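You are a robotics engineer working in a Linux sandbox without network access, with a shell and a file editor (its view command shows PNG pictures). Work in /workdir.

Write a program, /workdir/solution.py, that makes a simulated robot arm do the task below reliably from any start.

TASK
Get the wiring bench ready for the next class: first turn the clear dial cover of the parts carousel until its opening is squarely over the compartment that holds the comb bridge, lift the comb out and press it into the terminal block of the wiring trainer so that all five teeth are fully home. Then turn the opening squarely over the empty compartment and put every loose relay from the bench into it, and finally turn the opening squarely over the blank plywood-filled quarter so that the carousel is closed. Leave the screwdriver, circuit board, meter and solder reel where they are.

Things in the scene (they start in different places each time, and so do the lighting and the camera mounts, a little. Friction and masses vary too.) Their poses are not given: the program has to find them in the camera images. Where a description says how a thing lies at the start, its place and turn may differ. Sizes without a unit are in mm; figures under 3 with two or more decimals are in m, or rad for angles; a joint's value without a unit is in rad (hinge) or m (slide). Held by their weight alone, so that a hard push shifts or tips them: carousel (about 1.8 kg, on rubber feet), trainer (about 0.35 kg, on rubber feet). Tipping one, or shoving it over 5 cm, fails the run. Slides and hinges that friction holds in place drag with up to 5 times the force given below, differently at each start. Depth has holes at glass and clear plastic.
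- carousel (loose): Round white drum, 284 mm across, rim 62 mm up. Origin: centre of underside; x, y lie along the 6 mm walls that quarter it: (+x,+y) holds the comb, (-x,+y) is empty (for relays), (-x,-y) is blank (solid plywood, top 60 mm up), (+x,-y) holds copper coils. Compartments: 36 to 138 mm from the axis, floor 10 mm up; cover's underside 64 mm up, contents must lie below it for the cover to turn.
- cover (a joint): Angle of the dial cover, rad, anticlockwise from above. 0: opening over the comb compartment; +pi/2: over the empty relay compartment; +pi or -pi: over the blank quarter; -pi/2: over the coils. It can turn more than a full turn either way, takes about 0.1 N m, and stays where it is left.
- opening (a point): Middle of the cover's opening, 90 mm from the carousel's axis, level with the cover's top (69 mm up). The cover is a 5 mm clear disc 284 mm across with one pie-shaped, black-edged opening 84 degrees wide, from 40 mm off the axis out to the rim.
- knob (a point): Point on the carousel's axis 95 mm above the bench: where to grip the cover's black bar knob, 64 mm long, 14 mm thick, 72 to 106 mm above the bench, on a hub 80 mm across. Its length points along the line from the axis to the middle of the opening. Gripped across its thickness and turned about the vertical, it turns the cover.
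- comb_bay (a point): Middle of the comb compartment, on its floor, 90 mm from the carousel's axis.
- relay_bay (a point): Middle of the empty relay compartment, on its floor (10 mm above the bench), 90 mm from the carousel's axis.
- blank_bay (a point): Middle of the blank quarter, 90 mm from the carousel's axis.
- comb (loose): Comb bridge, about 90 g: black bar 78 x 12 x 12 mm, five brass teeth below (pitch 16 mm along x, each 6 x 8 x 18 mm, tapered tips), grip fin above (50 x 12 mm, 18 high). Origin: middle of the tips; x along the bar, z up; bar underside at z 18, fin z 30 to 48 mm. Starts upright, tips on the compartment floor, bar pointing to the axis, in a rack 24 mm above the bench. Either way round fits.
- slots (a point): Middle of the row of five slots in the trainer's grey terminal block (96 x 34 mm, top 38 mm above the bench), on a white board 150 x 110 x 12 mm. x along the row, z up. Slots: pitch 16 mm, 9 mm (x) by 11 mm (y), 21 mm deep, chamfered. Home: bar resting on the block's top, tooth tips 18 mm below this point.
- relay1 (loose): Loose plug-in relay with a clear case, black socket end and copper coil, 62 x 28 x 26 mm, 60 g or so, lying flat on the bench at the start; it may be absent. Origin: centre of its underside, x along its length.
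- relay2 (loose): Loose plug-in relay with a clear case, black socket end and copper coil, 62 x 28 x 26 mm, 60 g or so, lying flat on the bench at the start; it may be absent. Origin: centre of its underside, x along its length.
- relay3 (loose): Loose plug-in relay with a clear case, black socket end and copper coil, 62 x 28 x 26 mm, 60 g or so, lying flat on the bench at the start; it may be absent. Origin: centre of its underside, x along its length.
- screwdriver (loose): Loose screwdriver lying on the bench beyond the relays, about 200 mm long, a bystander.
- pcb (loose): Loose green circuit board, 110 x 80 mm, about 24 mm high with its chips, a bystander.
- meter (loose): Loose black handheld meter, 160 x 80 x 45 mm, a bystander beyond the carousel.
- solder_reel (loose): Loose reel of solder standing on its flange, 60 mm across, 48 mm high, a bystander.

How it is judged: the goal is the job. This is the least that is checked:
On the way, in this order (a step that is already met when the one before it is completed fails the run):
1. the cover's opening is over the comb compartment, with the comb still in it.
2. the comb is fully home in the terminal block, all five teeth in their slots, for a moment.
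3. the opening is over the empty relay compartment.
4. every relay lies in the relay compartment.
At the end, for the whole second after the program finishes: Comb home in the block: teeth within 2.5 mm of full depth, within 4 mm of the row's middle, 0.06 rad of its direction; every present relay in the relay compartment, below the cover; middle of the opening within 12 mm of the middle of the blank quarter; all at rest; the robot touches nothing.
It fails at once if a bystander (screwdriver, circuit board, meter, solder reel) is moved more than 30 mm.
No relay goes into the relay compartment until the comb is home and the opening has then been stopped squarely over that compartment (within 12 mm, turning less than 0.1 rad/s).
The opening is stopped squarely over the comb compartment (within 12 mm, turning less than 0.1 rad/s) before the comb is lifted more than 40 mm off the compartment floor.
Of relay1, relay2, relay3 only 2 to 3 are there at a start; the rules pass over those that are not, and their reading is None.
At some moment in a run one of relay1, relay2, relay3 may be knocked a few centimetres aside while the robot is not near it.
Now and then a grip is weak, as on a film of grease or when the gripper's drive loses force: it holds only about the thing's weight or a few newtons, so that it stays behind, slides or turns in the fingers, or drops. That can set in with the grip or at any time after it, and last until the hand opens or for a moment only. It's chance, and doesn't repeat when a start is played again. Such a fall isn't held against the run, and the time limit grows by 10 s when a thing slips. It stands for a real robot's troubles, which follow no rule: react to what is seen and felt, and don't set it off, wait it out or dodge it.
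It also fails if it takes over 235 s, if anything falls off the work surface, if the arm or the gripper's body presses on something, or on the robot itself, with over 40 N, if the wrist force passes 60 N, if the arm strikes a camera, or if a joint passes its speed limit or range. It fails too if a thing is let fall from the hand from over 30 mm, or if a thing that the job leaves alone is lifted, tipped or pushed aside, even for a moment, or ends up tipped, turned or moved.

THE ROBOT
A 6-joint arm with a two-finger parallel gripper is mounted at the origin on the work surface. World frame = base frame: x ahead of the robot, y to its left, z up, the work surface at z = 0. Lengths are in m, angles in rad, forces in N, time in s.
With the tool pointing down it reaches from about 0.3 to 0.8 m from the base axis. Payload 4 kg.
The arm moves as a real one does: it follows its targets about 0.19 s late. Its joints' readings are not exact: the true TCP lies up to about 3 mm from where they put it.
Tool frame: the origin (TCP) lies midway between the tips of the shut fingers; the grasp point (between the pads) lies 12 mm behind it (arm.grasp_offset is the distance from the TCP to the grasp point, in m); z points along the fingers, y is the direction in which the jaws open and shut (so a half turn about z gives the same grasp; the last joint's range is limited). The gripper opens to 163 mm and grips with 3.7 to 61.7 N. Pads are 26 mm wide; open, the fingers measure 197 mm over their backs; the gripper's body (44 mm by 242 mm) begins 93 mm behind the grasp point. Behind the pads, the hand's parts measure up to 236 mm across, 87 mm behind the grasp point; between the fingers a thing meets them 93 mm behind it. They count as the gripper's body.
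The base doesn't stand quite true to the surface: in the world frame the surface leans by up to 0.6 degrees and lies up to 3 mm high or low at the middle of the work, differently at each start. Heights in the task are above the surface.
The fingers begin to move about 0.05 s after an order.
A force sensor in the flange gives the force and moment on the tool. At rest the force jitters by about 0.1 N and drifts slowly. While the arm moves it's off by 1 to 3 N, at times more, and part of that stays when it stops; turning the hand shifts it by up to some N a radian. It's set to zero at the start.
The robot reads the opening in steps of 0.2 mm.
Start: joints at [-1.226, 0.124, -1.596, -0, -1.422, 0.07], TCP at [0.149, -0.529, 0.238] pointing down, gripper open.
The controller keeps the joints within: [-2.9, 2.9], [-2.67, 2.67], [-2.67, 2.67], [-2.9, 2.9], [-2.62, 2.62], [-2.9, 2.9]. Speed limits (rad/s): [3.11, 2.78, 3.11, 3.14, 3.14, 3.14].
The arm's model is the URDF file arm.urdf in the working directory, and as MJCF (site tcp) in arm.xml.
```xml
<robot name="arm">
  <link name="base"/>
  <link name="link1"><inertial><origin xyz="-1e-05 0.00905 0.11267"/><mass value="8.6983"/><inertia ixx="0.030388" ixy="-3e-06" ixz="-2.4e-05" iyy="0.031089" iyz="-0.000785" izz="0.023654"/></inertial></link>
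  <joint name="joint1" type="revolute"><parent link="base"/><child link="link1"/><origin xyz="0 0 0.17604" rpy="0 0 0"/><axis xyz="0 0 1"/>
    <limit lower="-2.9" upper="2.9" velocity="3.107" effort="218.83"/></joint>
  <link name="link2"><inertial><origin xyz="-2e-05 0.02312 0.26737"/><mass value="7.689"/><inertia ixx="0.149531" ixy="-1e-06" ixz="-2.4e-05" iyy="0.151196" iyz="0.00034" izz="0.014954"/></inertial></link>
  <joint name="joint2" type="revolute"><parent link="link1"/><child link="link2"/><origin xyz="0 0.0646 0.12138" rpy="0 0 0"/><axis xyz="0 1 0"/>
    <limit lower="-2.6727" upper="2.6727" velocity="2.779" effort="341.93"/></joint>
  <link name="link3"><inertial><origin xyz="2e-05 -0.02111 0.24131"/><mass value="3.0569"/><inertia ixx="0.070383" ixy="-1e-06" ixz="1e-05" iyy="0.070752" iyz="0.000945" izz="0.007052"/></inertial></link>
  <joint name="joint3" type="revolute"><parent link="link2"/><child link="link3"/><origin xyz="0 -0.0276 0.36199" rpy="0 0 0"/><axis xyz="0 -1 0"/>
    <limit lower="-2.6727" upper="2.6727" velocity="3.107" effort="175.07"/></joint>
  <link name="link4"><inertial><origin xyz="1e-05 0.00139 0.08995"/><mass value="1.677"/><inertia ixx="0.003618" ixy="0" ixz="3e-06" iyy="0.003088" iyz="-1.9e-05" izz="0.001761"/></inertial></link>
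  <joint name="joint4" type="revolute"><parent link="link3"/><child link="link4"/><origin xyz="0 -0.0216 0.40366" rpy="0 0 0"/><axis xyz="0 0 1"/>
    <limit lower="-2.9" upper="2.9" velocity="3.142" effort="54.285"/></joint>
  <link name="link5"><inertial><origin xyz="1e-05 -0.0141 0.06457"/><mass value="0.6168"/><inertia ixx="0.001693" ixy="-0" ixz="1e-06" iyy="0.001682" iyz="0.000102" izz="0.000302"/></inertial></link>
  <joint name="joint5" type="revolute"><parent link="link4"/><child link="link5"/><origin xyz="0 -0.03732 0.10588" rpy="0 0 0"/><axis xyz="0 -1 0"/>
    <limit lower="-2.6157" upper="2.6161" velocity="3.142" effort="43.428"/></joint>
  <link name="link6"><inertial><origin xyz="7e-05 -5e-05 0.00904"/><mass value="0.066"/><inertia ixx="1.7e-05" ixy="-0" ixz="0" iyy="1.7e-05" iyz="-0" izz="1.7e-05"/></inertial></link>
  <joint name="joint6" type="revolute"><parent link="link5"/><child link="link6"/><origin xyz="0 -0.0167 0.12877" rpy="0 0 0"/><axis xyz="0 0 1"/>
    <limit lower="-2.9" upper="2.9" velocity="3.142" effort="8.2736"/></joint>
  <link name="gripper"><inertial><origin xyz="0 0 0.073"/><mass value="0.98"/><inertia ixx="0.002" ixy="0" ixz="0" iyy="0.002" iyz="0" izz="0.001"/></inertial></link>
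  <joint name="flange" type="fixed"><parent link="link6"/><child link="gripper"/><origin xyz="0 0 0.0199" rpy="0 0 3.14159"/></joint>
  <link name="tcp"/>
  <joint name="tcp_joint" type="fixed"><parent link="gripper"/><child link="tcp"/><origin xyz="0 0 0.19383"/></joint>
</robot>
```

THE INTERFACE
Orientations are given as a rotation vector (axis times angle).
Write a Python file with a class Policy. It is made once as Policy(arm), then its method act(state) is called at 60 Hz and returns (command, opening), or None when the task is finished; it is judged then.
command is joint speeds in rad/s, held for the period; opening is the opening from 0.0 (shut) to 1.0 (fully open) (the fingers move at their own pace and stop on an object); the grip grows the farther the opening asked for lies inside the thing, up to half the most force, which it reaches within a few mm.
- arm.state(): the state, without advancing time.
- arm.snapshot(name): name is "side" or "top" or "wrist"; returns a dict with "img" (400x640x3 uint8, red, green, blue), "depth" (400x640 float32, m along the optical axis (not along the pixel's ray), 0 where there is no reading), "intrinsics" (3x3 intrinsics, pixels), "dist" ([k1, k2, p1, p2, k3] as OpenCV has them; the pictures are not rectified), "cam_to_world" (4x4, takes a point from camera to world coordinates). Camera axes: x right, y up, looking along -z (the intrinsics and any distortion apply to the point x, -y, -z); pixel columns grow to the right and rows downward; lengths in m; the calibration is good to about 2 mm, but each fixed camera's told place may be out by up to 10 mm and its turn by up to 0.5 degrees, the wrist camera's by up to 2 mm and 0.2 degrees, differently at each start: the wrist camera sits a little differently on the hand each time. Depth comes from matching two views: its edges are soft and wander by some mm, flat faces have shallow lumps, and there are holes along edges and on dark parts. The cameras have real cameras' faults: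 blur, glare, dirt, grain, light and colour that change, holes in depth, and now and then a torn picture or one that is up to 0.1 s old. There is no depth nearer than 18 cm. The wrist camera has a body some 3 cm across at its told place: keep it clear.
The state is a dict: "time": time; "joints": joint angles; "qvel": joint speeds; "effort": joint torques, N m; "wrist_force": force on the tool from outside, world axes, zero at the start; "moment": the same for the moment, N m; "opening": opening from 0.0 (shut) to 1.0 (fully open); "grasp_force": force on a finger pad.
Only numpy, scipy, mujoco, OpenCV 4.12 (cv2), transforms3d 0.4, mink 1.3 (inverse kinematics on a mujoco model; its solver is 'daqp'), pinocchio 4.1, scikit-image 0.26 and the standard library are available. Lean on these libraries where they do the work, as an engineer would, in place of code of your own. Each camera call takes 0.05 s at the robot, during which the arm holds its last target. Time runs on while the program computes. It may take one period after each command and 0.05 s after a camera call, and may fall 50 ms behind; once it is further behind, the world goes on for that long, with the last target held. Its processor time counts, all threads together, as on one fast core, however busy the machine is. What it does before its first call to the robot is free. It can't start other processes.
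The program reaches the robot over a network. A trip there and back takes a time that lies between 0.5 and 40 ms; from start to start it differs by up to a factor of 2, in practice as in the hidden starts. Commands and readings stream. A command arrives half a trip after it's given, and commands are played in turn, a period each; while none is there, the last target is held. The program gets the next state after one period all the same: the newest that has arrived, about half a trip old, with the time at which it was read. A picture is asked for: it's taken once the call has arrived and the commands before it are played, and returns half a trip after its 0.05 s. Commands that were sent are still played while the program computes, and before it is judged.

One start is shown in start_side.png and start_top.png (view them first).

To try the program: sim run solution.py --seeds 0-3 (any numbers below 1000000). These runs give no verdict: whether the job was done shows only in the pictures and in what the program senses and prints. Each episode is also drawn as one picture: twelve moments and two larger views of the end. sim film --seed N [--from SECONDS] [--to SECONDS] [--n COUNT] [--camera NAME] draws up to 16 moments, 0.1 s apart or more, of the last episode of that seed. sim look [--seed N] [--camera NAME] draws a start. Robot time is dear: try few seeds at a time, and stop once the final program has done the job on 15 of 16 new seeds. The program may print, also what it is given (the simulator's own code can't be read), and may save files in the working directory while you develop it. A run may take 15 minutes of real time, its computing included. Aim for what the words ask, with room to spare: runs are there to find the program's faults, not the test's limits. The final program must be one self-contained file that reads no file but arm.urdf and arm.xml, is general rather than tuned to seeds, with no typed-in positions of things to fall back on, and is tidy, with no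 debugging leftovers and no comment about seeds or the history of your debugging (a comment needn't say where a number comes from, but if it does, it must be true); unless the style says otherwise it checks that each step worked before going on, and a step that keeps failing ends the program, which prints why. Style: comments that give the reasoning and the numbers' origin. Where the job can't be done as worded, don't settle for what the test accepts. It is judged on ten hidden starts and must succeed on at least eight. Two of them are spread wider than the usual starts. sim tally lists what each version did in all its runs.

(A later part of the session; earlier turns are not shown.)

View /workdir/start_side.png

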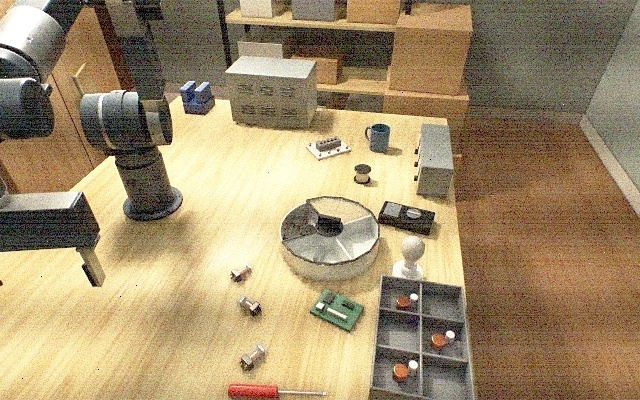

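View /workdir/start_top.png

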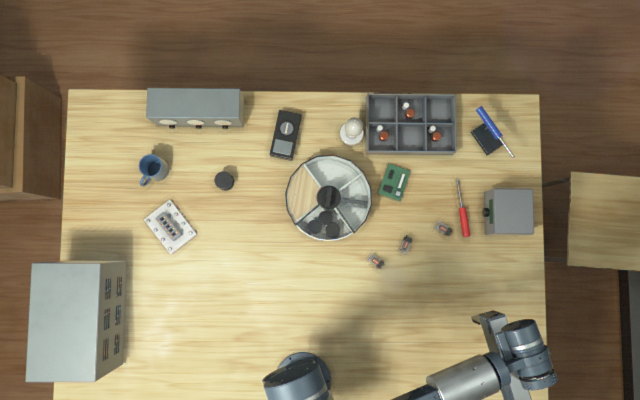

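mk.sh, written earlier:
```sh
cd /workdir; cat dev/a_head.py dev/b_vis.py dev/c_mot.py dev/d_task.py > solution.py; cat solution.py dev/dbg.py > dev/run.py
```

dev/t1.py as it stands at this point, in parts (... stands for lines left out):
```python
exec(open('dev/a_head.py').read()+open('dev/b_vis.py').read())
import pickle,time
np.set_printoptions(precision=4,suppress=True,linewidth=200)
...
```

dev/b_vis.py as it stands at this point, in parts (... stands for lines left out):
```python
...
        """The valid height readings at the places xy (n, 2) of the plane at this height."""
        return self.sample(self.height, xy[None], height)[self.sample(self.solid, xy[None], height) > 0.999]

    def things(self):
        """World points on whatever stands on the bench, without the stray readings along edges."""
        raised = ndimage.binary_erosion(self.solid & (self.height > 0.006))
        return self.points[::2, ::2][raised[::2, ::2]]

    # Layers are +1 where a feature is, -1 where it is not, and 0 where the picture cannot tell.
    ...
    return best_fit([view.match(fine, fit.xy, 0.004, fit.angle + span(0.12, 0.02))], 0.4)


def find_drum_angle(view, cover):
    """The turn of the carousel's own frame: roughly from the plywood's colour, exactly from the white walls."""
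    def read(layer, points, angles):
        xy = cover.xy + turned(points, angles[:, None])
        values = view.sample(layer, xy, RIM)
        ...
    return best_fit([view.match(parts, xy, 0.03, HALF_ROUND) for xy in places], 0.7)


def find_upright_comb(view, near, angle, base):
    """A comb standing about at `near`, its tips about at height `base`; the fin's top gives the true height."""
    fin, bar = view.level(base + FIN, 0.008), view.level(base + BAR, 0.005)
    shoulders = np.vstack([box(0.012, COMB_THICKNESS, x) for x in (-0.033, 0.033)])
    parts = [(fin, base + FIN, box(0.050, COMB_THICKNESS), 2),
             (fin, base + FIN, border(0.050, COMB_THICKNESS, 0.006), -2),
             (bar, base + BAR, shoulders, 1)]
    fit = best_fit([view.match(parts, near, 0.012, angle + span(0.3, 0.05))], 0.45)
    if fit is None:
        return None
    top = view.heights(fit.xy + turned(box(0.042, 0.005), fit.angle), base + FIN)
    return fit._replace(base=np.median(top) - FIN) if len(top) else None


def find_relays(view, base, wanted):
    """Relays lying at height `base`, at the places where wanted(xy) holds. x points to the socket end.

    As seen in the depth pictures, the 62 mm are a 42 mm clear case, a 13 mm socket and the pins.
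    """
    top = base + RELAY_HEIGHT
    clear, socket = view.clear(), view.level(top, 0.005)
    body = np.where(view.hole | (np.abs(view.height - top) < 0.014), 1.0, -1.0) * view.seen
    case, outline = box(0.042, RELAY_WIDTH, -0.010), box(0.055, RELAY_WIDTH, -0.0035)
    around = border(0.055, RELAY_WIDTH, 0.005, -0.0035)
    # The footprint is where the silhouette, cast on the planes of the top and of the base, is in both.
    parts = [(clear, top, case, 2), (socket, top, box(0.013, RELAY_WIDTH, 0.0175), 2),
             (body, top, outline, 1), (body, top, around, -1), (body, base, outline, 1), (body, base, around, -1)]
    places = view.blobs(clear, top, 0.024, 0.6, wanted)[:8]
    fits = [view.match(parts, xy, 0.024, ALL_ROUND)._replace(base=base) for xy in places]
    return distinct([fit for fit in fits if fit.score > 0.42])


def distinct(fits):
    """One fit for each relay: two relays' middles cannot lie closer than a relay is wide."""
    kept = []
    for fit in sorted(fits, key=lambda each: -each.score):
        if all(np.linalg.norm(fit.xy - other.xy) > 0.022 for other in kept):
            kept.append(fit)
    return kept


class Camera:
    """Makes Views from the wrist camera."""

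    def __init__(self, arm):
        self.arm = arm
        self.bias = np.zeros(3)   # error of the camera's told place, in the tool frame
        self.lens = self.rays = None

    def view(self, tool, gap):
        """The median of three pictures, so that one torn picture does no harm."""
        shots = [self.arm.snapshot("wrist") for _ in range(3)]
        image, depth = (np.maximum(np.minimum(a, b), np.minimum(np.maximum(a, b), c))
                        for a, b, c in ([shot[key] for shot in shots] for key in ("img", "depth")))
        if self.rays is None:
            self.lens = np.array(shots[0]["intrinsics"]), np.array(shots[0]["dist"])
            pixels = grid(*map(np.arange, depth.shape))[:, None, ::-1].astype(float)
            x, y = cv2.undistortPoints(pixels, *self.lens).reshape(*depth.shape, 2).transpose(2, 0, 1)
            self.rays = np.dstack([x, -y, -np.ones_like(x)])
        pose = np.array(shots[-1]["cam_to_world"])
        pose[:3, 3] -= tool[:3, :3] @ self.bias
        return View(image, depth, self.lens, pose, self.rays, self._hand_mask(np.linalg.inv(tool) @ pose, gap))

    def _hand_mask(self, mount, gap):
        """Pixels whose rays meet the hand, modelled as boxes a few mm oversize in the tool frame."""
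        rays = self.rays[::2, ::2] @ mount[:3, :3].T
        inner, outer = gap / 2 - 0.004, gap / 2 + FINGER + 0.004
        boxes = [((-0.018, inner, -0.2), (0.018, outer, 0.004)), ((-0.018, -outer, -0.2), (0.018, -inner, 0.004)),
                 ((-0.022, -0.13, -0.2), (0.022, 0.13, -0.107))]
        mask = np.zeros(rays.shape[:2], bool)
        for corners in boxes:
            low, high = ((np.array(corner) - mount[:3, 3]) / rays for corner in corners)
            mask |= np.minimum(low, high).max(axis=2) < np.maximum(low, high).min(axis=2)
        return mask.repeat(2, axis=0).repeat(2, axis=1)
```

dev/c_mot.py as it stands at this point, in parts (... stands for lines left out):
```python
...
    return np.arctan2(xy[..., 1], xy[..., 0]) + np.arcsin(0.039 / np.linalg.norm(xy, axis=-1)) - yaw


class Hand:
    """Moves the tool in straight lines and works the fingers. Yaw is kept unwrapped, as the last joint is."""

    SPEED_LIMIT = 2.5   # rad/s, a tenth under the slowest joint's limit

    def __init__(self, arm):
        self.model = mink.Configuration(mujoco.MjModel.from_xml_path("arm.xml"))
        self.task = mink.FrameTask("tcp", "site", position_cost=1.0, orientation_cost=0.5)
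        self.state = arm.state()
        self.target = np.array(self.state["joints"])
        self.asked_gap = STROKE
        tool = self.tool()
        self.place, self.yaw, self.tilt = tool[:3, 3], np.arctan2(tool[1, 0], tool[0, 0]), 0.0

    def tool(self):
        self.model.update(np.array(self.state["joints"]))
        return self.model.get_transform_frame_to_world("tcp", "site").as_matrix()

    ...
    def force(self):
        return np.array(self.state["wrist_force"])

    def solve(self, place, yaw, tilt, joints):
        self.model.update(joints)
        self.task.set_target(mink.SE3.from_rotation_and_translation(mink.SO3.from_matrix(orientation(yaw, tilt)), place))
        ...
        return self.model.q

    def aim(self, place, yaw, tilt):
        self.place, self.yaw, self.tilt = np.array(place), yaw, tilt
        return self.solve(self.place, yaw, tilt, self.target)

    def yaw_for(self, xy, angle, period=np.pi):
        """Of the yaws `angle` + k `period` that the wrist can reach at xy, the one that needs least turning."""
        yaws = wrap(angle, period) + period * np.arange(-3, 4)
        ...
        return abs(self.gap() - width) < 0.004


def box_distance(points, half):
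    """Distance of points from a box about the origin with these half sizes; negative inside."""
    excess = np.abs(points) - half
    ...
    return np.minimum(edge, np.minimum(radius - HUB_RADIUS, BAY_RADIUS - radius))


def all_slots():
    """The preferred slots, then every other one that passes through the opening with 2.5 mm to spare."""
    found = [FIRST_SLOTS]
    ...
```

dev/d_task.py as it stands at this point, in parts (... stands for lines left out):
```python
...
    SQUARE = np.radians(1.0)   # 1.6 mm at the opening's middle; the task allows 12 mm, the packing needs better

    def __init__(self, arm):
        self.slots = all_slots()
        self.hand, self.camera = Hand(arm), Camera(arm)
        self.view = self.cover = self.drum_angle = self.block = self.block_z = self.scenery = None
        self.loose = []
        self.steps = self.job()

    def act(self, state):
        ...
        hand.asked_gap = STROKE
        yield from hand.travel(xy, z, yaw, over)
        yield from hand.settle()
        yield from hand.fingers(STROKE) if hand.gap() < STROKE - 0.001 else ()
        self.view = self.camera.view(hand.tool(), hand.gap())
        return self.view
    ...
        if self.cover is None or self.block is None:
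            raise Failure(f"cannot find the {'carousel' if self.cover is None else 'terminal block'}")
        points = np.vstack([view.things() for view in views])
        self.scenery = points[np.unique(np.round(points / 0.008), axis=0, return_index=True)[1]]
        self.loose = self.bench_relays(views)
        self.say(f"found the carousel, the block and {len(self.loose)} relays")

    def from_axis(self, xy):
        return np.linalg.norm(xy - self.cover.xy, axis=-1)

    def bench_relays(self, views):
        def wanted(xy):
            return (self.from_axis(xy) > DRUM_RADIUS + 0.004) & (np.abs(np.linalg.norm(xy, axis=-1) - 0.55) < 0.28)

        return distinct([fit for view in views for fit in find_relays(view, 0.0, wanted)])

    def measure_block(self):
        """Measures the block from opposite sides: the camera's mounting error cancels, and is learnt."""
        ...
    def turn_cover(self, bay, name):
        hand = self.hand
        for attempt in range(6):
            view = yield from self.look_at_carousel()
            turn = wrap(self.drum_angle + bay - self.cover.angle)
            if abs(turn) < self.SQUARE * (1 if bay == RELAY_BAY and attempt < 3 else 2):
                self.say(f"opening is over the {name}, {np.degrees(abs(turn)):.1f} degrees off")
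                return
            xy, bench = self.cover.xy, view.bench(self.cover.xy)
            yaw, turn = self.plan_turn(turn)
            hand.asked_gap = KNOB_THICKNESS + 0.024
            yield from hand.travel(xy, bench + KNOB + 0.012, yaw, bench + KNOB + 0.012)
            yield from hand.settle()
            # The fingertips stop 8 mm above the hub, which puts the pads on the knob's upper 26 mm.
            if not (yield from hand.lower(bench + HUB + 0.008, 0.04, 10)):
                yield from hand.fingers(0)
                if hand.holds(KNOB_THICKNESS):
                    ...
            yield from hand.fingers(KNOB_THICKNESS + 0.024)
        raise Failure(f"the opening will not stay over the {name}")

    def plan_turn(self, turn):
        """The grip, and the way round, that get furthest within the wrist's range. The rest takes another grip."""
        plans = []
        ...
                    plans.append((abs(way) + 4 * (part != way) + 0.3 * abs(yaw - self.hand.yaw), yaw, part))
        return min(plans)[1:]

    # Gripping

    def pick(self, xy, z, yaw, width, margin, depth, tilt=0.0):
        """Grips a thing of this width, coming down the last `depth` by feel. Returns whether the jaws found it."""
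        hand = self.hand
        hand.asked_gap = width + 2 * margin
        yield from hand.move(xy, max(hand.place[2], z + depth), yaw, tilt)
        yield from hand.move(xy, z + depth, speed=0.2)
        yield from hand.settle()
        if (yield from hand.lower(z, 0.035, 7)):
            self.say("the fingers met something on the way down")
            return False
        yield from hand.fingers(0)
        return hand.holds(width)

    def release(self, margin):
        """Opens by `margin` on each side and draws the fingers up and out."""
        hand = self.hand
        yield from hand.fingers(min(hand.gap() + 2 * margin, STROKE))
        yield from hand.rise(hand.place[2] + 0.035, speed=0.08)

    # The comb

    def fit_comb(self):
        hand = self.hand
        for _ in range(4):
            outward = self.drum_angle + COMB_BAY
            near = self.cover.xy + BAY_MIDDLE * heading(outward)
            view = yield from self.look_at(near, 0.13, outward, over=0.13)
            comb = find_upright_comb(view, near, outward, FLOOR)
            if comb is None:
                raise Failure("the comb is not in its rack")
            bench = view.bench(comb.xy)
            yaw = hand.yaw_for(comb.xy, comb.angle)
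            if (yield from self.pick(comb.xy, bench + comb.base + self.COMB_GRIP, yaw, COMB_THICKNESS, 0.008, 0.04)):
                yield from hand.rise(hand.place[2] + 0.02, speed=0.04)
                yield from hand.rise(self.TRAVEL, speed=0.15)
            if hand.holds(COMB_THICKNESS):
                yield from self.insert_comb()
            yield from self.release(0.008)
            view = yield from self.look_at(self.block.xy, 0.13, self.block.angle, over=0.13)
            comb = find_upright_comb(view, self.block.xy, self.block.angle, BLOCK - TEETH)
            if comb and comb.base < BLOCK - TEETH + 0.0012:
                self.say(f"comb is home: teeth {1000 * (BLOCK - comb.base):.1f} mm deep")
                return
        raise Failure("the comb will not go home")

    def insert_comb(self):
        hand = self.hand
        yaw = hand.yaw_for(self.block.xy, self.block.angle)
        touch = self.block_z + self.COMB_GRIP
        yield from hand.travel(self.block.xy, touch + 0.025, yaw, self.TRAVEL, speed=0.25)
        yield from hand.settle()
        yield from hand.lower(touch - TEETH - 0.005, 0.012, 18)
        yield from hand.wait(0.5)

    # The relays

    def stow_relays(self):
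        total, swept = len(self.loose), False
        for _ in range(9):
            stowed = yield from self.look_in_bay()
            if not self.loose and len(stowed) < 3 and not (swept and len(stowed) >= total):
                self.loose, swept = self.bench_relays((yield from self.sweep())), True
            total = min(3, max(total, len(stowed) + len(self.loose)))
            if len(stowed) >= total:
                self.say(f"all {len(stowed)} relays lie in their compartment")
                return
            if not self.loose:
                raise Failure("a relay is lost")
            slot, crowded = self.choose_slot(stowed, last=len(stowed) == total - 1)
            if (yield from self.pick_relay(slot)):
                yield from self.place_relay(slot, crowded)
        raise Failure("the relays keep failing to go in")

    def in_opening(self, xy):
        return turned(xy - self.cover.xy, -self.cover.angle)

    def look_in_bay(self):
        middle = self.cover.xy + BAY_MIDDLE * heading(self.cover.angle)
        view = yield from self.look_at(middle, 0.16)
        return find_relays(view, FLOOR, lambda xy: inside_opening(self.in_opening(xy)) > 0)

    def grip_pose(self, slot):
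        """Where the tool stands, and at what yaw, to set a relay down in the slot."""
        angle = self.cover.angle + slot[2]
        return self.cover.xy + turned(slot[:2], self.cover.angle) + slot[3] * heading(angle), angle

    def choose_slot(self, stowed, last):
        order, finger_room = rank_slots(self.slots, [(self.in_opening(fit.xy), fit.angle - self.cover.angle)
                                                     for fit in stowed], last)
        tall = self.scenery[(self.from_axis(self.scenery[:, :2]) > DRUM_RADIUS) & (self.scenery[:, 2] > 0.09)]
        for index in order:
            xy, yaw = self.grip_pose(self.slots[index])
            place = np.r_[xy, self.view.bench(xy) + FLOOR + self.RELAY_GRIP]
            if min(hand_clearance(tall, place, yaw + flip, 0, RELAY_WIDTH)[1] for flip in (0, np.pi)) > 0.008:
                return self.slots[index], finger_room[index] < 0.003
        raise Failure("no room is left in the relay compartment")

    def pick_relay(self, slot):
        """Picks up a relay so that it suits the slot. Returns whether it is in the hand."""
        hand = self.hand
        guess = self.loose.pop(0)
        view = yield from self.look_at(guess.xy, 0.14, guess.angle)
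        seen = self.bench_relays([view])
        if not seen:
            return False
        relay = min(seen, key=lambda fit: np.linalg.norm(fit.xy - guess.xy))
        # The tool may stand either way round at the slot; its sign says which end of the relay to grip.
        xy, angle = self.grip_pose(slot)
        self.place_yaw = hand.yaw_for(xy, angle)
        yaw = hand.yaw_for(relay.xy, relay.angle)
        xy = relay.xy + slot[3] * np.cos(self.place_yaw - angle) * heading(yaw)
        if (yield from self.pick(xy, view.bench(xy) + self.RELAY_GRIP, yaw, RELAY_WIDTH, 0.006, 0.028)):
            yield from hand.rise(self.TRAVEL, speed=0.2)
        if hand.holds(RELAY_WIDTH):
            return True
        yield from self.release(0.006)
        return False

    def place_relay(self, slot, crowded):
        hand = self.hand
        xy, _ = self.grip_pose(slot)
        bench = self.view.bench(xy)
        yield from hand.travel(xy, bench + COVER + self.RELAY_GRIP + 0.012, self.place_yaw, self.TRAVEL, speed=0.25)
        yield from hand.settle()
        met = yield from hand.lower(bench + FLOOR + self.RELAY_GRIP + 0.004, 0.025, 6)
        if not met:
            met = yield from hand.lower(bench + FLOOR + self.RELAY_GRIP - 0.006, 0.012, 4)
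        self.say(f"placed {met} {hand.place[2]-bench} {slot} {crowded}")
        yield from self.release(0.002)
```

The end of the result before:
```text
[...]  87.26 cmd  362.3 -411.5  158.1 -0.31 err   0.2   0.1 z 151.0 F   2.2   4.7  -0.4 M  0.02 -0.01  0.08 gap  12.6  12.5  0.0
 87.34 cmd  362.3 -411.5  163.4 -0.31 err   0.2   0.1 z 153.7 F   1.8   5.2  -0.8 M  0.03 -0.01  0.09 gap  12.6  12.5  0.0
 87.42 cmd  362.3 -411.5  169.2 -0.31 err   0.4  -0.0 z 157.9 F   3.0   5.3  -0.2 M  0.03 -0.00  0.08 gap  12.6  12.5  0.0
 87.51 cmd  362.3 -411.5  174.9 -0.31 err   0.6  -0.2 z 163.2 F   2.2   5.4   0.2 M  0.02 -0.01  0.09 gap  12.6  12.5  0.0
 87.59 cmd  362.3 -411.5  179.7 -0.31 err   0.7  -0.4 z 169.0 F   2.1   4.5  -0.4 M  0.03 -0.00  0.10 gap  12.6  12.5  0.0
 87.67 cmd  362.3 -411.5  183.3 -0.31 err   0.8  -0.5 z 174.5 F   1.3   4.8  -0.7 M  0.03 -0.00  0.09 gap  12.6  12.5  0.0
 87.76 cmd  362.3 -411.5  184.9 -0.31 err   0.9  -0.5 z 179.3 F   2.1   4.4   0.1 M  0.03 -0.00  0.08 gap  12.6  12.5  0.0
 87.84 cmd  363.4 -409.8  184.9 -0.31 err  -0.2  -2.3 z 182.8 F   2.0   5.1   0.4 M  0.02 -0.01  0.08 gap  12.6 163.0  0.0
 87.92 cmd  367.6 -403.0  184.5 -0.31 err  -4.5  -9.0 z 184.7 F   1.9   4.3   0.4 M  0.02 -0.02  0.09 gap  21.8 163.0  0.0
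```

```bash
cd /workdir; python - <<'E'
s=open('dev/b_vis.py').read()
a=s.index('def find_upright_comb');b=s.index('def distinct')
s=s[:a]+'''def find_upright_comb(view, near, angle, base):
    """A comb standing about at `near`, its tips about at height `base`. The fin's higher end gives the true base."""
    fin, bar = view.level(base + FIN, 0.008), view.level(base + BAR, 0.006)
    shoulders = np.vstack([box(0.012, COMB_THICKNESS, x) for x in (-0.033, 0.033)])
    parts = [(fin, base + FIN, box(0.050, COMB_THICKNESS), 2),
             (fin, base + FIN, border(0.050, COMB_THICKNESS, 0.006), -2),
             (bar, base + BAR, shoulders, 1)]
    fit = view.match(parts, near, 0.012, angle + span(0.3, 0.05))
    ends = [view.heights(fit.xy + turned(box(0.020, 0.006, x), fit.angle), base + FIN) for x in (-0.011, 0.011)]
    if fit.score < 0.5 or min(map(len, ends)) == 0:
        return None
    return fit._replace(base=max(map(np.median, ends)) - FIN)


def find_lying_comb(view, near):
    """A comb flat on its side on the bench: the middle of the bar, with the fin to the left of x."""
    top = view.level(COMB_THICKNESS - 0.001)
    teeth = np.vstack([box(0.006, 0.014, x, -0.013) for x in span(0.032, 0.016)])
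    notches = np.vstack([box(0.012, 0.016, x, 0.016) for x in (-0.033, 0.033)])
    parts = [(top, COMB_THICKNESS, np.vstack([box(0.078, 0.012), box(0.050, 0.018, 0, 0.015)]), 3),
             (top, COMB_THICKNESS, teeth, 1), (top, COMB_THICKNESS, notches, -1),
             (top, COMB_THICKNESS, border(0.078, 0.048, 0.005), -2)]
    return best_fit([view.match(parts, near, 0.018, ALL_ROUND)], 0.6)


def comb_sized_heap(points):
    """Of the heaps that these world points form, the largest of about the comb's size, however it lies.

    Returns its middle (x, y, z), direction, and length and width in plan, or None.
    """
    if len(points) < 50:
        return None
    cells = ((points[:, :2] - points[:, :2].min(axis=0)) / 0.003).astype(int)
    taken = np.zeros(cells.max(axis=0) + 1, bool)
    taken[tuple(cells.T)] = True
    labels = ndimage.label(ndimage.binary_dilation(taken))[0][tuple(cells.T)]
    counts = np.bincount(labels)
    for label in np.argsort(-counts)[:np.sum(counts >= 50)]:
        heap = points[labels == label]
        middle, size, degrees = cv2.minAreaRect(np.float32(heap[:, :2]))
        if 0.055 < max(size) < 0.092 and 0.009 < min(size) < 0.062:
            angle = np.radians(degrees + 90 * (size[0] < size[1]))
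            return np.r_[middle, np.median(heap[:, 2])], angle, max(size), min(size)
    return None


def find_relays(view, base, wanted):
    """Relays lying at height `base`, at the places where wanted(xy) holds. x points to the socket end.

    As seen in the depth pictures, the 62 mm are a 42 mm clear case, a 13 mm socket and the pins.
    """
    top = base + RELAY_HEIGHT
    clear, socket = view.clear(), view.level(top, 0.006)
    case, plug = box(0.042, RELAY_WIDTH, -0.010), box(0.013, RELAY_WIDTH, 0.0175)
    if base == COVER:
        # Clear on clear has no outline: the socket gives the place, and the copper coil the direction.
        red = np.log(view.image[..., 0] / view.image[..., 1])
        copper = np.clip((red - np.median(red)) / 0.15, -1, 1) * view.seen
        parts = [(socket, top, plug, 2), (clear, top, case, 1), (copper, top - 0.010, box(0.018, 0.010), 1)]
        places = view.blobs(socket, top, 0.018, 0.3, wanted)
    else:
        # The footprint is where the silhouette, cast on the planes of the top and of the base, is in both.
        body = np.where(view.hole | (np.abs(view.height - top) < 0.014), 1.0, -1.0) * view.seen
        outline, around = box(0.055, RELAY_WIDTH, -0.0035), border(0.055, RELAY_WIDTH, 0.005, -0.0035)
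        parts = [(clear, top, case, 2), (socket, top, plug, 2), (body, top, outline, 1), (body, top, around, -1),
                 (body, base, outline, 1), (body, base, around, -1)]
        places = view.blobs(clear, top, 0.024, 0.6, wanted)
    fits = [view.match(parts, xy, 0.024, ALL_ROUND)._replace(base=base) for xy in places[:8]]
    return distinct([fit for fit in fits if fit.score > 0.42 and wanted(fit.xy)])


'''+s[b:]
s=s.replace('''two relays' middles cannot lie closer than a relay is wide."""''','''fits closer together than a relay is wide are of the same one."""''')
s=s.replace('''    def things(self):
        """World points on whatever stands on the bench, without the stray readings along edges."""
        raised = ndimage.binary_erosion(self.solid & (self.height > 0.006))
''','''    def things(self):
        """World points on whatever stands on the bench, without the stray readings along edges and the hand."""
        raised = ndimage.binary_opening(self.solid & (self.height > 0.006))
''').replace("without the stray readings along edges and the hand","without lone stray readings")
open('dev/b_vis.py','w').write(s)

s=open('dev/c_mot.py').read()
a=s.index('    def move(');b=s.index('def box_distance')
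s=s[:a]+'''    def reaches(self, place, yaw, tilt):
        """Whether the tool can go there upright and then tilt, clear of joint limits and of the wrist's singularity."""
        start, joints = np.r_[self.place, self.yaw, 0], self.target
        for pose in np.vstack([np.linspace(start, np.r_[place, yaw, 0], 12),
                               np.linspace(np.r_[place, yaw, 0], np.r_[place, yaw, tilt], 10)]):
            joints = self.solve(pose[:3], *pose[3:], joints)
            if (np.abs(joints) > self.model.model.jnt_range[:, 1] - 0.1).any() or abs(joints[4]) < 0.4:
                return False
        return True

    def move(self, xy, z, yaw=None, tilt=None, speed=0.35, unless=None):
        """A smooth straight move at this mean speed. Returns False if `unless()` came true and stopped it."""
        start = np.r_[self.place, self.yaw, self.tilt]
        end = np.r_[xy, z, self.yaw if yaw is None else yaw, self.tilt if tilt is None else tilt]
        distance = np.linalg.norm(end[:3] - start[:3])
        turn = abs(wrist_angle(end[:2], end[3]) - wrist_angle(start[:2], start[3])) + 2 * abs(end[4] - start[4])
        rest = self.force()
        for share in eased(max(distance / speed, turn / 1.3) + 0.3 * min(1, distance / 0.01 + turn / 0.05)):
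            pose = start + (end - start) * share
            yield self.aim(pose[:3], *pose[3:])
            if np.linalg.norm(self.force() - rest) > 35:
                # The arm would follow its old target for another 0.19 s, so put that back where the arm is.
                yield self.aim(self.tool()[:3, 3], self.yaw, self.tilt)
                raise Failure("the arm ran into something")
            if unless and unless():
                return False
        return True

    def rise(self, z, speed=0.25):
        if z > self.place[2]:
            yield from self.move(self.place[:2], z, speed=speed)

    def travel(self, xy, z, yaw, over, speed=0.35, tilt=0.0):
        """Up to at least z = `over`, across with the tool upright, and down to z."""
        yield from self.rise(over)
        if self.tilt:
            yield from self.move(self.place[:2], self.place[2], tilt=0.0)
        yield from self.move(xy, max(z, over), yaw, speed=speed)
        yield from self.move(xy, max(z, over), tilt=tilt)
        yield from self.move(xy, z, speed=0.7 * speed)

    def lower(self, z, limit, speed=0.025):
        """Straight down to z, feeling the way. Returns the z at which the force passed `limit`, or None.

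        Hard contacts measure some 25 N/mm, hence the low speed and the half millimetre taken back at once.
        Joint friction pulls the tool about 1 mm off the line, so the target is steered against that.
        """
        line, rest = self.place[:2].copy(), self.force()
        for _ in range(int((max(self.place[2] - z, 0) / speed + 0.35) / DT)):
            here = self.tool()[:3, 3]
            steer = np.clip(self.place[:2] + 2 * DT * (line - here[:2]), line - 0.002, line + 0.002)
            if self.force()[2] - rest[2] > limit:
                yield self.aim(np.r_[steer, here[2] + 0.0005], self.yaw, self.tilt)
                return here[2]
            yield self.aim(np.r_[steer, max(z, self.place[2] - speed * DT)], self.yaw, self.tilt)
        return None

    def twist(self, turn, rest):
        """Turns about the vertical, giving way sideways so that a grip a little off the axis drags nothing along.

        The side force is taken from the moment over the 0.19 m to the fingertips (`rest` is the moment with the
        hand free), because the force reading itself shifts as the hand turns. Returns False on a jam: twice the
        0.5 N m that the cover can take at most.
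        """
        start = self.yaw
        for share in np.r_[eased(abs(turn) / 0.9 + 0.4), np.ones(35)]:
            moment = self.moment() - rest
            if abs(moment[2]) > 1.0:
                tool = self.tool()
                yield self.aim(self.place, self.yaw + wrap(np.arctan2(tool[1, 0], tool[0, 0]) - self.yaw), 0.0)
                return False
            push = np.array([-moment[1], moment[0], 0]) / 0.19
            yield self.aim(self.place + 0.0002 * DT * push, start + turn * share, 0.0)
        return True

    def fingers(self, gap):
        """Asks for this gap and waits until the fingers have stopped."""
        self.asked_gap = min(gap, STROKE)
        yield from self.wait(0.15)
        for _ in range(40):
            before = self.gap()
            yield from self.wait(0.1)
            if abs(self.gap() - before) < 0.0003:
                return

    def holding(self):
        """Something is between the pads: the thinnest thing to be gripped is a comb's 6 mm tooth."""
        return self.gap() > 0.005

    def weak(self):
        """A sound grip reads 31 N."""
        return self.state["grasp_force"] < 10


'''+s[b:]
s=s.replace('''class Hand:''','''def eased(seconds):
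    """Shares of the way from 0 to 1, one per control period, starting and ending at rest."""
    share = np.linspace(0, 1, int(seconds / DT) + 2)[1:]
    return share ** 2 * (3 - 2 * share)


class Hand:''')
s=s.replace('''    def solve(''','''    def moment(self):
        return np.array(self.state["moment"])

    def solve(''')
s=s.replace('''        self.place, self.yaw, self.tilt = np.array(place), yaw, tilt
''','''        self.place, self.yaw, self.tilt = np.array(place), yaw, tilt
        if self.state["grasp_force"] > 0.3 and self.holding():
            self.last_held = self.place[:2]
''')
s=s.replace('''np.arctan2(tool[1, 0], tool[0, 0]), 0.0

''','''np.arctan2(tool[1, 0], tool[0, 0]), 0.0
        self.last_held = None   # where to start looking for a thing that was dropped

''',1)
a=s.index('def all_slots')
s=s[:a]+'''class Packer:
    """Chooses slots: the preferred ones, or any other that passes through the opening with 2.5 mm to spare."""

    def __init__(self):
        batches = [FIRST_SLOTS] + [grid(np.arange(0.058, 0.116, 0.002), span(0.046, 0.002), [angle], [0, 0.010])
                                   for angle in np.radians(np.arange(0, 360, 4))]
        slots = np.vstack(batches)
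        room = np.concatenate([inside_opening(np.hstack(slot_outlines(batch))).min(axis=1) for batch in batches])
        self.slots, self.room = slots[room > 0.0025], room[room > 0.0025]

    def ranked(self, stowed, last):
        """Yields the usable slots, best first, given the (xy, angle) of the relays already there.

        Unless this is the last relay, the preferred slots come first so that room is left for the others.
        Fingers that land on a stowed relay do no harm, so that only counts against a slot.
        """
        def distance(points):
            return np.min([np.ones(points.shape[:-1])] + [
                box_distance(turned(points - xy, -angle), (RELAY_LENGTH / 2, RELAY_WIDTH / 2))
                for xy, angle in stowed], axis=0)

        # A cheap test of three points on the relay's middle line spares most of the work on outlines.
        spine = self.slots[:, None, :2] + span(0.017, 0.017)[:, None] * heading(self.slots[:, 2:3])
        index = np.flatnonzero(distance(spine).min(axis=1) > RELAY_WIDTH / 2)
        for batch in ([] if last else [index[index < len(FIRST_SLOTS)]]) + [index]:
            slots = self.slots[batch]
            room, finger_room = (distance(points).min(axis=1) for points in slot_outlines(slots))
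            room = np.minimum(room, self.room[batch])
            merit = np.minimum(room, finger_room + 0.002) - 0.1 * slots[:, 3] if batch is index else 1 - 0.1 * batch
            for best in np.argsort(-np.where(finger_room > 0.0005, merit, room - 0.02)):
                if room[best] > 0.0015:
                    yield slots[best]


'''
open('dev/c_mot.py','w').write(s)

s=open('dev/d_task.py').read()
s=s.replace("self.slots = all_slots()","self.packer = Packer()")
s=s.replace("yield from hand.fingers(STROKE) if hand.gap() < STROKE - 0.001 else ()","if hand.gap() < STROKE - 0.002:\n            yield from hand.fingers(STROKE)")
s=s.replace("points / 0.008","points / 0.005").replace("self.loose = self.bench_relays(views)","self.loose = self.relays_in(views)")
s=s.replace('''    def bench_relays(self, views):
        def wanted(xy):
            return (self.from_axis(xy) > DRUM_RADIUS + 0.004) & (np.abs(np.linalg.norm(xy, axis=-1) - 0.55) < 0.28)

        return distinct([fit for view in views for fit in find_relays(view, 0.0, wanted)])
''','''    def in_opening(self, xy):
        return turned(xy - self.cover.xy, -self.cover.angle)

    def relays_in(self, views, bases=(0.0,)):
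        """Relays on the bench, in the open compartment or on the cover, according to the heights `bases`."""
        def on_bench(xy):
            return (self.from_axis(xy) > DRUM_RADIUS + 0.004) & (np.abs(np.linalg.norm(xy, axis=-1) - 0.55) < 0.28)

        def in_bay(xy):
            return inside_opening(self.in_opening(xy)) > 0

        def on_cover(xy):
            return (self.from_axis(xy) > HUB_RADIUS) & (self.from_axis(xy) < DRUM_RADIUS + 0.02)

        regions = {0.0: on_bench, COVER: on_cover}
        return distinct([fit for view in views for base in bases
                         for fit in find_relays(view, base, regions.get(base, in_bay))])
''')
a=s.index("            if not (yield from hand.lower(bench + HUB");b=s.index("    def plan_turn")
s=s[:a]+'''            if (yield from hand.lower(bench + HUB + 0.008, 7)) is None:
                rest = hand.moment()
                yield from hand.fingers(0)
                if abs(hand.gap() - KNOB_THICKNESS) < 0.004 and not (yield from hand.twist(turn, rest)):
                    self.say("the cover jammed")
            yield from hand.fingers(KNOB_THICKNESS + 0.024)
        raise Failure(f"cannot bring the opening over the {name}")

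'''+s[b:]
a=s.index("    # Gripping")
s=s[:a]+'''    # Gripping

    def pick(self, xy, z, yaw, gap, depth):
        """Grips from above with the fingertips at z, feeling the last `depth` of the way, and lifts.

        Returns whether the thing came up. If not, the hand is open and clear of it.
        """
        hand = self.hand
        hand.asked_gap = gap
        yield from hand.move(xy, max(hand.place[2], z + depth), yaw)
        yield from hand.move(xy, z + depth, speed=0.2)
        yield from hand.settle()
        met = yield from hand.lower(z, 6)
        if met is not None and met > z + 0.005:
            self.say("the fingers met something on the way down")
            yield from hand.rise(z + depth)
            return False
        return (yield from self.close_and_lift(gap))

    def close_and_lift(self, gap):
        """Lifts gently at first. If the grip is felt to weaken, sets the thing back before it can fall."""
        hand = self.hand
        yield from hand.fingers(0)
        xy, z = hand.place[:2], hand.place[2]
        if (hand.holding() and (yield from hand.move(xy, z + 0.02, speed=0.05, unless=hand.weak))
                and (yield from hand.move(xy, max(self.TRAVEL, z + 0.06), speed=0.16, unless=hand.weak))):
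            return True
        self.say("the grip did not hold")
        if hand.holding():
            yield from hand.move(xy, min(hand.place[2], z + 0.045), speed=0.08)
            yield from hand.lower(z, 5)
        yield from self.release(gap)
        return False

    def release(self, gap):
        yield from self.hand.fingers(gap)
        yield from self.hand.rise(self.hand.place[2] + 0.035, speed=0.08)

    def obstacles(self, xy, angle, length, width):
        """World points on all that is near, but for the thing of this outline. Clear parts are filled in."""
        cover = self.cover.xy + turned(sector(HUB_RADIUS, DRUM_RADIUS, HALF_OPENING)[::11], self.cover.angle)
        plans = [(cover, COVER - 0.003)] + [
            (fit.xy + turned(box(RELAY_LENGTH, RELAY_WIDTH, step=0.002), fit.angle), fit.base + RELAY_HEIGHT)
            for fit in self.loose + self.stowed]
        points = np.vstack([self.view.things()] + [np.c_[plan, self.view.bench(plan) + top] for plan, top in plans])
        own = box_distance(turned(points[:, :2] - xy, -angle), (length / 2, width / 2)) < 0.004
        return points[~own & (np.linalg.norm(points[:, :2] - xy, axis=1) < 0.4)]

    def free_spot(self):
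        """An empty place on the bench, with room for the hand to lean in from either side."""
        relays = np.array([[*fit.xy, RELAY_HEIGHT] for fit in self.loose]).reshape(-1, 3)
        points = np.vstack([self.scenery[::4], relays])
        tree = cKDTree(points[:, :2])

        def room(spot):
            place, bearing = np.r_[spot, 0.012], np.arctan2(spot[1], spot[0])
            return min(tree.query(spot)[0] - 0.05, *(
                hand_clearance(points, place, bearing + side, self.LEAN, 0.1)[1] for side in (np.pi / 2, -np.pi / 2)))

        return max((radius * heading(bearing) for radius in (0.34, 0.38, 0.42) for bearing in span(0.9, 0.1)), key=room)

    def set_down(self, xy, yaw, gap):
        """Carries what is held to the bench at xy and lets go once it touches."""
        hand = self.hand
        yield from hand.travel(xy, 0.075, hand.yaw_for(xy, yaw), self.TRAVEL, speed=0.25)
        yield from hand.settle()
        yield from hand.lower(-0.005, 4, speed=0.02)
        yield from self.release(gap)

    def move_clear(self, xy, z, angle, length, width):
        """Takes a badly placed thing by whichever grip has most room and lays it, pointing at the base, in the open.

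        Returns where to look for it next.
        """
        hand = self.hand
        points, spot = self.obstacles(xy, angle, length, width), self.free_spot()
        grips = [(xy + along * heading(angle), 0.0, width + 0.008) for along in (0, 0.008, -0.008, 0.016, -0.016)]
        grips.append((xy, np.pi / 2, length + 0.008))

        def room(grip):
            at, turn, gap = grip
            return min(0.004, *hand_clearance(points, np.r_[at, z], angle + turn, 0, gap))

        at, turn, gap = max(grips, key=room)
        if not (yield from self.pick(at, z, hand.yaw_for(at, angle + turn), gap, 0.045)):
            return xy
        yield from self.set_down(spot, np.arctan2(spot[1], spot[0]) + turn, gap + 0.01)
        return hand.last_held

    # The comb

    def fit_comb(self):
        """Looks where the comb should be, and does what that state calls for, until it is seen to be home."""
        hand = self.hand
        outward = self.drum_angle + COMB_BAY
        rack = self.cover.xy + BAY_MIDDLE * heading(outward)
        expected = rack
        for _ in range(9):
            at_block = np.linalg.norm(expected - self.block.xy) < 0.03
            at_rack = np.linalg.norm(expected - rack) < 0.03
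            view = yield from self.look_at(expected, 0.13, self.block.angle if at_block else outward, over=0.13)
            comb = None
            if at_block:
                self.block = find_block(view, self.block.xy) or self.block
                comb = self.comb_in_block(view)
            elif at_rack:
                comb = find_upright_comb(view, rack, outward, FLOOR)

            if comb is None:
                expected = yield from self.recover_comb()
            elif at_rack:
                z = view.bench(comb.xy) + comb.base + self.COMB_GRIP
                if (yield from self.pick(comb.xy, z, hand.yaw_for(comb.xy, comb.angle), COMB_THICKNESS + 0.016, 0.032)):
                    yaw = hand.yaw_for(self.block.xy, self.block.angle)
                    yield from self.insert_comb(yaw, 0.0, 0.0, self.COMB_GRIP, TEETH, COMB_THICKNESS + 0.016)
                    expected = hand.last_held
            elif BLOCK - comb.base > TEETH - 0.0015:   # the task allows 2.5 mm
                self.say(f"comb is home: teeth {1000 * (BLOCK - comb.base):.1f} mm deep")
                return
            else:
                yield from self.press_comb(comb)
        raise Failure("the comb will not go home")

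    def comb_in_block(self, view):
        """The comb, if it stands in the row of slots at any depth; its base is measured from the block's own top."""
        block = self.block
        comb = best_fit(filter(None, (find_upright_comb(view, block.xy, block.angle, BLOCK - depth)
                                      for depth in (TEETH, TEETH / 3))), 0)
        if comb is None or np.linalg.norm(comb.xy - block.xy) > 0.006:
            return None
        margins = np.vstack([box(0.08, 0.003, 0, y) for y in (-0.013, 0.013)])
        return comb._replace(base=comb.base + BLOCK - np.median(view.heights(block.xy + turned(margins, block.angle), BLOCK)))

    def insert_comb(self, yaw, tilt, ahead, above, depth, gap):
        """Pushes the held comb `depth` into the slots with up to 15 N, and lets go.

        The fingertips are `above` the tooth tips and `ahead` of them along the tool's yaw. If the teeth stop on
        the block's top, the places 3 mm around are tried: the tapers and chamfers gather in about that much.
        """
        hand = self.hand
        xy, touch = self.block.xy + ahead * heading(yaw), self.block_z + above
        # Slow from 25 mm up, as the comb may have slid nearly that far down the pads.
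        yield from hand.travel(xy, touch + 0.025, yaw, self.TRAVEL, speed=0.25, tilt=tilt)
        for shift in [(0, 0), (0, 0.003), (0, -0.003), (0.003, 0), (-0.003, 0), (0, 0)]:
            yield from hand.rise(touch + 0.003, speed=0.03)
            yield from hand.move(xy + turned(np.array(shift), self.block.angle), hand.place[2], speed=0.02)
            yield from hand.settle()
            if not hand.holding():
                self.say("the comb was dropped")
                break
            met = yield from hand.lower(touch - depth - 0.004, 15, speed=0.014)
            if met is None or touch - met > 0.005:
                break
            self.say("the teeth stopped short")
            yield from hand.rise(met + 0.004, speed=0.03)
        yield from self.release(gap)

    def press_comb(self, comb):
        """Presses on the fin with the shut fingertips."""
        hand = self.hand
        self.say("pressing the comb down")
        top = self.block_z - BLOCK + comb.base + FIN
        yield from hand.fingers(0)
        yield from hand.travel(comb.xy, top + 0.008, hand.yaw_for(comb.xy, comb.angle), top + 0.03)
        yield from hand.settle()
        yield from hand.lower(self.block_z + FIN - TEETH - 0.004, 25, speed=0.008)

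    def new_points(self, view):
        """Points that stand above the bench as surveyed, or above the carousel as described."""
        points = view.things()
        xy = points[:, :2]
        nearby = cKDTree(self.scenery[:, :2]).query(xy, k=10, distance_upper_bound=0.007)[1]
        ceiling = np.maximum(np.r_[self.scenery[:, 2], -1][nearby].max(axis=1) - view.bench(xy), 0)
        local, radius = self.in_opening(xy), self.from_axis(xy)
        ceiling[radius < DRUM_RADIUS + 0.008] = HUB
        bay = inside_opening(local) > 0.010
        ceiling[bay] = np.where(np.abs(local[bay, 1]) < 0.018, 0.024, FLOOR)   # the rack stands 24 mm high
        ceiling[radius < HUB_RADIUS] = KNOB
        return points[points[:, 2] - view.bench(xy) > ceiling + 0.005]

    def recover_comb(self):
        """Deals with a comb that is neither in its rack nor in the block. Returns where to look for it next."""
        hand = self.hand
        heap = comb_sized_heap(self.new_points(self.view))
        if heap is None:
            for view in (yield from self.sweep()):
                heap = heap or comb_sized_heap(self.new_points(view))
            if heap is None:
                raise Failure("the comb is lost")
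            return heap[0][:2]
        middle, angle, length, width = heap
        comb = find_lying_comb(self.view, middle[:2])
        plan = comb and self.plan_righting(comb)
        if not plan:
            self.say("moving the fallen comb into the open")
            z = max(middle[2] - 0.009, self.view.bench(middle[:2]) + 0.002)
            return (yield from self.move_clear(middle[:2], z, angle, length + 0.004, width + 0.004))

        self.say("standing the fallen comb up")
        place, yaw, block_yaw = plan
        gap = hand.asked_gap = 0.078 + 0.020
        yield from hand.travel(place[:2], place[2] + 0.02, yaw, self.TRAVEL, tilt=self.LEAN)
        yield from hand.settle()
        # Touching the bench with the pads' corners tells exactly where the comb will lie between them.
        if (yield from hand.lower(place[2] - 0.01, 4, speed=0.012)) is not None:
            yield from hand.move(hand.place[:2], hand.place[2] + 0.0015, speed=0.01)
        if not (yield from self.close_and_lift(gap)):
            return comb.xy
        # Upright, the pads' lowest corners reach 8.5 mm above the tooth tips; the comb sinks the rest when let go.
        ahead = PAD_WIDTH / 2 * np.sin(-self.LEAN) + 0.002 - COMB_THICKNESS / 2
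        yield from self.insert_comb(block_yaw, self.LEAN + np.pi / 2, ahead, self.LEAN_GRIP, 0.005, gap)
        return hand.last_held

    def plan_righting(self, comb):
        """A grip on the bar's ends that leans in from the fin's side, so that a quarter turn stands the comb up.

        Returns the tool's place and yaw, and its yaw over the block, or None if there is no room or no reach.
        """
        def best_yaw(points, place, angles, tilt):
            yaws = [self.hand.yaw_for(place[:2], angle, 2 * np.pi) for angle in angles]
            room = {yaw: min(hand_clearance(points, place, yaw, tilt, 0.098))
                    for yaw in yaws if self.hand.reaches(place, yaw, tilt)}
            return max((yaw for yaw in room if room[yaw] > 0.003), key=room.get, default=None)

        to_teeth = comb.angle - np.pi / 2
        xy = comb.xy + ((TEETH + BAR) / 2 - self.LEAN_GRIP) * heading(to_teeth)
        place = np.r_[xy, self.view.bench(xy) + PAD_WIDTH / 2 * np.sin(-self.LEAN) + 0.002]
        points = np.vstack([self.obstacles(comb.xy, comb.angle, 0.078, 0.048), self.scenery])
        yaw = best_yaw(points, place, [to_teeth], self.LEAN)
        block_yaw = best_yaw(self.scenery, np.r_[self.block.xy, self.block_z + 0.02],
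                             self.block.angle + np.array([1, -1]) * np.pi / 2, self.LEAN + np.pi / 2)
        if block_yaw is None:
            raise Failure("there is no room to lean the hand over the block")
        return None if yaw is None else (place, yaw, block_yaw)

    # The relays

    def stow_relays(self):
        total, swept, moved = len(self.loose), False, True
        for _ in range(12):
            if moved:
                yield from self.look_in_bay()
            # Two relays may be all there are, but one more look over the bench makes sure.
            if not self.loose and len(self.stowed) < 3 and not (swept and len(self.stowed) >= total):
                self.loose, swept = self.relays_in((yield from self.sweep()), (0.0, COVER)), True
                total = max(total, len(self.stowed) + len(self.loose))
            if not self.loose or len(self.stowed) == 3:
                if len(self.stowed) < min(max(total, 2), 3):
                    raise Failure("a relay is lost")
                self.say(f"all {len(self.stowed)} relays lie in their compartment")
                return
            moved = yield from self.stow_one(last=len(self.stowed) >= total - 1)
        raise Failure("the relays keep failing to go in")

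    def look_in_bay(self):
        """Sorts the relays in the compartment into those flat on its floor and those to be placed again."""
        view = yield from self.look_at(self.cover.xy + BAY_MIDDLE * heading(self.cover.angle), 0.16)
        fits = self.relays_in([view], self.BAY_LEVELS)
        self.stowed = [fit for fit in fits if fit.base == FLOOR]
        self.loose = distinct([fit for fit in fits if fit.base > FLOOR]) + [
            fit for fit in self.loose if fit.base not in self.BAY_LEVELS]

    def grip_pose(self, slot):
        """Where the tool stands, and in what direction, to set a relay down in the slot."""
        angle = self.cover.angle + slot[2]
        return self.cover.xy + turned(slot[:2], self.cover.angle) + slot[3] * heading(angle), angle

    def choose_slot(self, last):
        """The best slot at which the hand's wide body also clears the tall things round the carousel."""
        tall = self.scenery[(self.from_axis(self.scenery[:, :2]) > DRUM_RADIUS) & (self.scenery[:, 2] > 0.09)]
        tall = tall[self.from_axis(tall[:, :2]) < 0.3]
        stowed = [(self.in_opening(fit.xy), fit.angle - self.cover.angle) for fit in self.stowed]
        for slot in self.packer.ranked(stowed, last):
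            xy, angle = self.grip_pose(slot)
            place = np.r_[xy, self.view.bench(xy) + FLOOR + self.RELAY_GRIP]
            if hand_clearance(tall, place, angle, 0, RELAY_WIDTH)[1] > 0.008:
                return slot
        raise Failure("no room is left in the relay compartment")

    def stow_one(self, last):
        """One try at the next relay. Returns whether anything in the compartment can have changed."""
        hand = self.hand
        # Look again from close by, as the relay may have been knocked aside since it was last seen.
        guess = self.loose.pop(0)
        view = yield from self.look_at(guess.xy, 0.14 + guess.base, guess.angle)
        seen = self.relays_in([view], [guess.base] if guess.base in self.BAY_LEVELS else (0.0, COVER))
        if not seen:
            return True
        relay = min(seen, key=lambda fit: np.linalg.norm(fit.xy - guess.xy))
        self.loose = [min(seen, key=lambda fit: np.linalg.norm(fit.xy - old.xy)) if self.shows(seen, relay, old)
                      else old for old in self.loose]
        return True
'''
a=s.index("        self.loose = [min(seen")
s=s[:a]+'''        others = [fit for fit in seen if fit is not relay]
        self.loose = others + [old for old in self.loose
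                               if all(np.linalg.norm(old.xy - fit.xy) > 0.05 for fit in seen)]

        # The grip is off the relay's middle, towards the end that the slot and the tool's way round call for.
        slot = self.choose_slot(last)
        target, angle = self.grip_pose(slot)
        target_yaw, yaw = hand.yaw_for(target, angle), hand.yaw_for(relay.xy, relay.angle)
        xy = relay.xy + slot[3] * np.cos(target_yaw - angle) * heading(yaw)
        z = view.bench(xy) + relay.base + self.RELAY_GRIP
        points = self.obstacles(relay.xy, relay.angle, RELAY_LENGTH, RELAY_WIDTH)
        gaps = [gap for gap in RELAY_WIDTH + np.array([0.014, 0.007])
                if min(hand_clearance(points, np.r_[xy, z], yaw, 0, gap)) > 0.002]
        if not gaps or relay.base in self.BAY_LEVELS:
            self.say("moving a relay into the open")
            expected = yield from self.move_clear(relay.xy, z, relay.angle, RELAY_LENGTH, RELAY_WIDTH)
        elif not (yield from self.pick(xy, z, yaw, gaps[0], 0.024)):
            expected = relay.xy
        elif (yield from self.place_relay(target, target_yaw)):
            return True
        else:
            expected = hand.last_held
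        self.loose.insert(0, Fit(expected, hand.yaw, 0))
        return min(self.from_axis(expected), self.from_axis(relay.xy)) < DRUM_RADIUS + 0.1

    def place_relay(self, xy, yaw):
        """Sets the held relay down in the compartment. Returns False if it was dropped or had to be taken out again."""
        hand = self.hand
        down = self.carousel_z + FLOOR + self.RELAY_GRIP
        yield from hand.travel(xy, down + COVER - FLOOR + 0.012, yaw, self.TRAVEL, speed=0.25)
        yield from hand.settle()
        if not hand.holding():
            self.say("a relay was dropped")
            return False
        met = yield from hand.lower(down + 0.002, 5)
        if met is None:
            met = yield from hand.lower(down - 0.005, 3, speed=0.01)
        # Fingers resting on a stowed relay leave this one 17 mm up, which is low enough to let go.
        # Anything higher is the relay itself on top of another, or on the rim.
        if met is None or met - down < 0.021:
            yield from self.release(RELAY_WIDTH + 0.003)
            return True
        self.say("the way into the compartment is blocked")
        spot = self.free_spot()
        yield from self.set_down(spot, hand.yaw, RELAY_WIDTH + 0.014)
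        yield from self.turn_cover(RELAY_BAY, "relay compartment")
        self.hand.last_held = spot
        return False
'''
s=s.replace("        self.loose = []\n","        self.loose, self.stowed = [], []\n")
s=s.replace("self.view = self.cover = self.drum_angle = self.block = self.block_z = self.scenery = None","self.view = self.scenery = None\n        self.cover = self.drum_angle = self.carousel_z = self.block = self.block_z = None")
s=s.replace('''find_drum_angle(view, cover)
                return view''','''find_drum_angle(view, cover)
                self.carousel_z = view.bench(cover.xy)
                return''').replace("view = yield from self.look_at_carousel()","yield from self.look_at_carousel()").replace("self.cover.xy, view.bench(self.cover.xy)","self.cover.xy, self.carousel_z")
s=s.replace('''
    def __init__(self, arm):''','''    LEAN = np.radians(-60)     # tool's tilt for gripping a comb that lies on its side
    LEAN_GRIP = 0.015          # and the fingertips' distance from the tooth tips: the pads then cover the bar's ends
    BAY_LEVELS = (FLOOR, FLOOR + RELAY_HEIGHT / 2, FLOOR + RELAY_HEIGHT)   # flat, leaning on another, on top of one

    def __init__(self, arm):''',1)
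open('dev/d_task.py','w').write(s)
E
sh dev/mk.sh; sim run dev/run.py --seeds 2-5
```

```text
seed 2: ran (129.37 s, 5.38 s of it while the program computed)
  peaks (forces smoothed over 0.04 s; joint_speed as a share of its limit): {'wrist_N': 19.36, 'joint_speed': 0.54}
  printed:
      8.3 s  found the carousel, the block and 3 relays
     29.0 s  opening is over the comb compartment, 0.4 degrees off
     46.2 s  comb is home: teeth 18.1 mm deep
     59.1 s  opening is over the relay compartment, 0.2 degrees off
    115.6 s  all 3 relays lie in their compartment
    127.4 s  opening is over the blank quarter, 0.7 degrees off
    127.4 s  done
    log 4 bias [-0.0005  0.0007  0.    ]
seed 3: ran (127.65 s, 6.32 s of it while the program computed)
  peaks (forces smoothed over 0.04 s; joint_speed as a share of its limit): {'wrist_N': 25.99, 'joint_speed': 0.54}
  printed:
      8.2 s  found the carousel, the block and 3 relays
     28.0 s  opening is over the comb compartment, 0.0 degrees off
     44.9 s  comb is home: teeth 18.0 mm deep
     57.3 s  opening is over the relay compartment, 0.0 degrees off
    113.4 s  all 3 relays lie in their compartment
    125.6 s  opening is over the blank quarter, 0.9 degrees off
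    125.6 s  done
    log 2 bias [0.0009 0.0003 0.    ]
seed 4: ran (139.86 s, 6.29 s of it while the program computed)
  peaks (forces smoothed over 0.04 s; joint_speed as a share of its limit): {'wrist_N': 24.82, 'joint_speed': 0.55}
  printed:
      8.2 s  found the carousel, the block and 3 relays
     30.3 s  opening is over the comb compartment, 0.4 degrees off
     35.9 s  the grip did not hold
     53.0 s  comb is home: teeth 18.0 mm deep
     72.1 s  opening is over the relay compartment, 0.3 degrees off
    125.3 s  all 3 relays lie in their compartment
    137.9 s  opening is over the blank quarter, 0.6 degrees off
    137.9 s  done
    log 3 bias [0.0013 0.0002 0.    ]
seed 5: ran (127.69 s, 6.05 s of it while the program computed)
  peaks (forces smoothed over 0.04 s; joint_speed as a share of its limit): {'wrist_N': 25.01, 'joint_speed': 0.54}
  printed:
      8.2 s  found the carousel, the block and 3 relays
     29.4 s  opening is over the comb compartment, 1.5 degrees off
     45.3 s  comb is home: teeth 18.0 mm deep
     57.9 s  opening is over the relay compartment, 0.9 degrees off
    113.6 s  all 3 relays lie in their compartment
    125.7 s  opening is over the blank quarter, 0.3 degrees off
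    125.7 s  done
    log 1 bias [0.0021 0.0008 0.    ]
seed 2 drawn, picture: /workdir/pics/film_9_2.png
seed 3 drawn, picture: /workdir/pics/film_9_3.png
seed 4 drawn, picture: /workdir/pics/film_9_4.png
seed 5 drawn, picture: /workdir/pics/film_9_5.png
4 run
```

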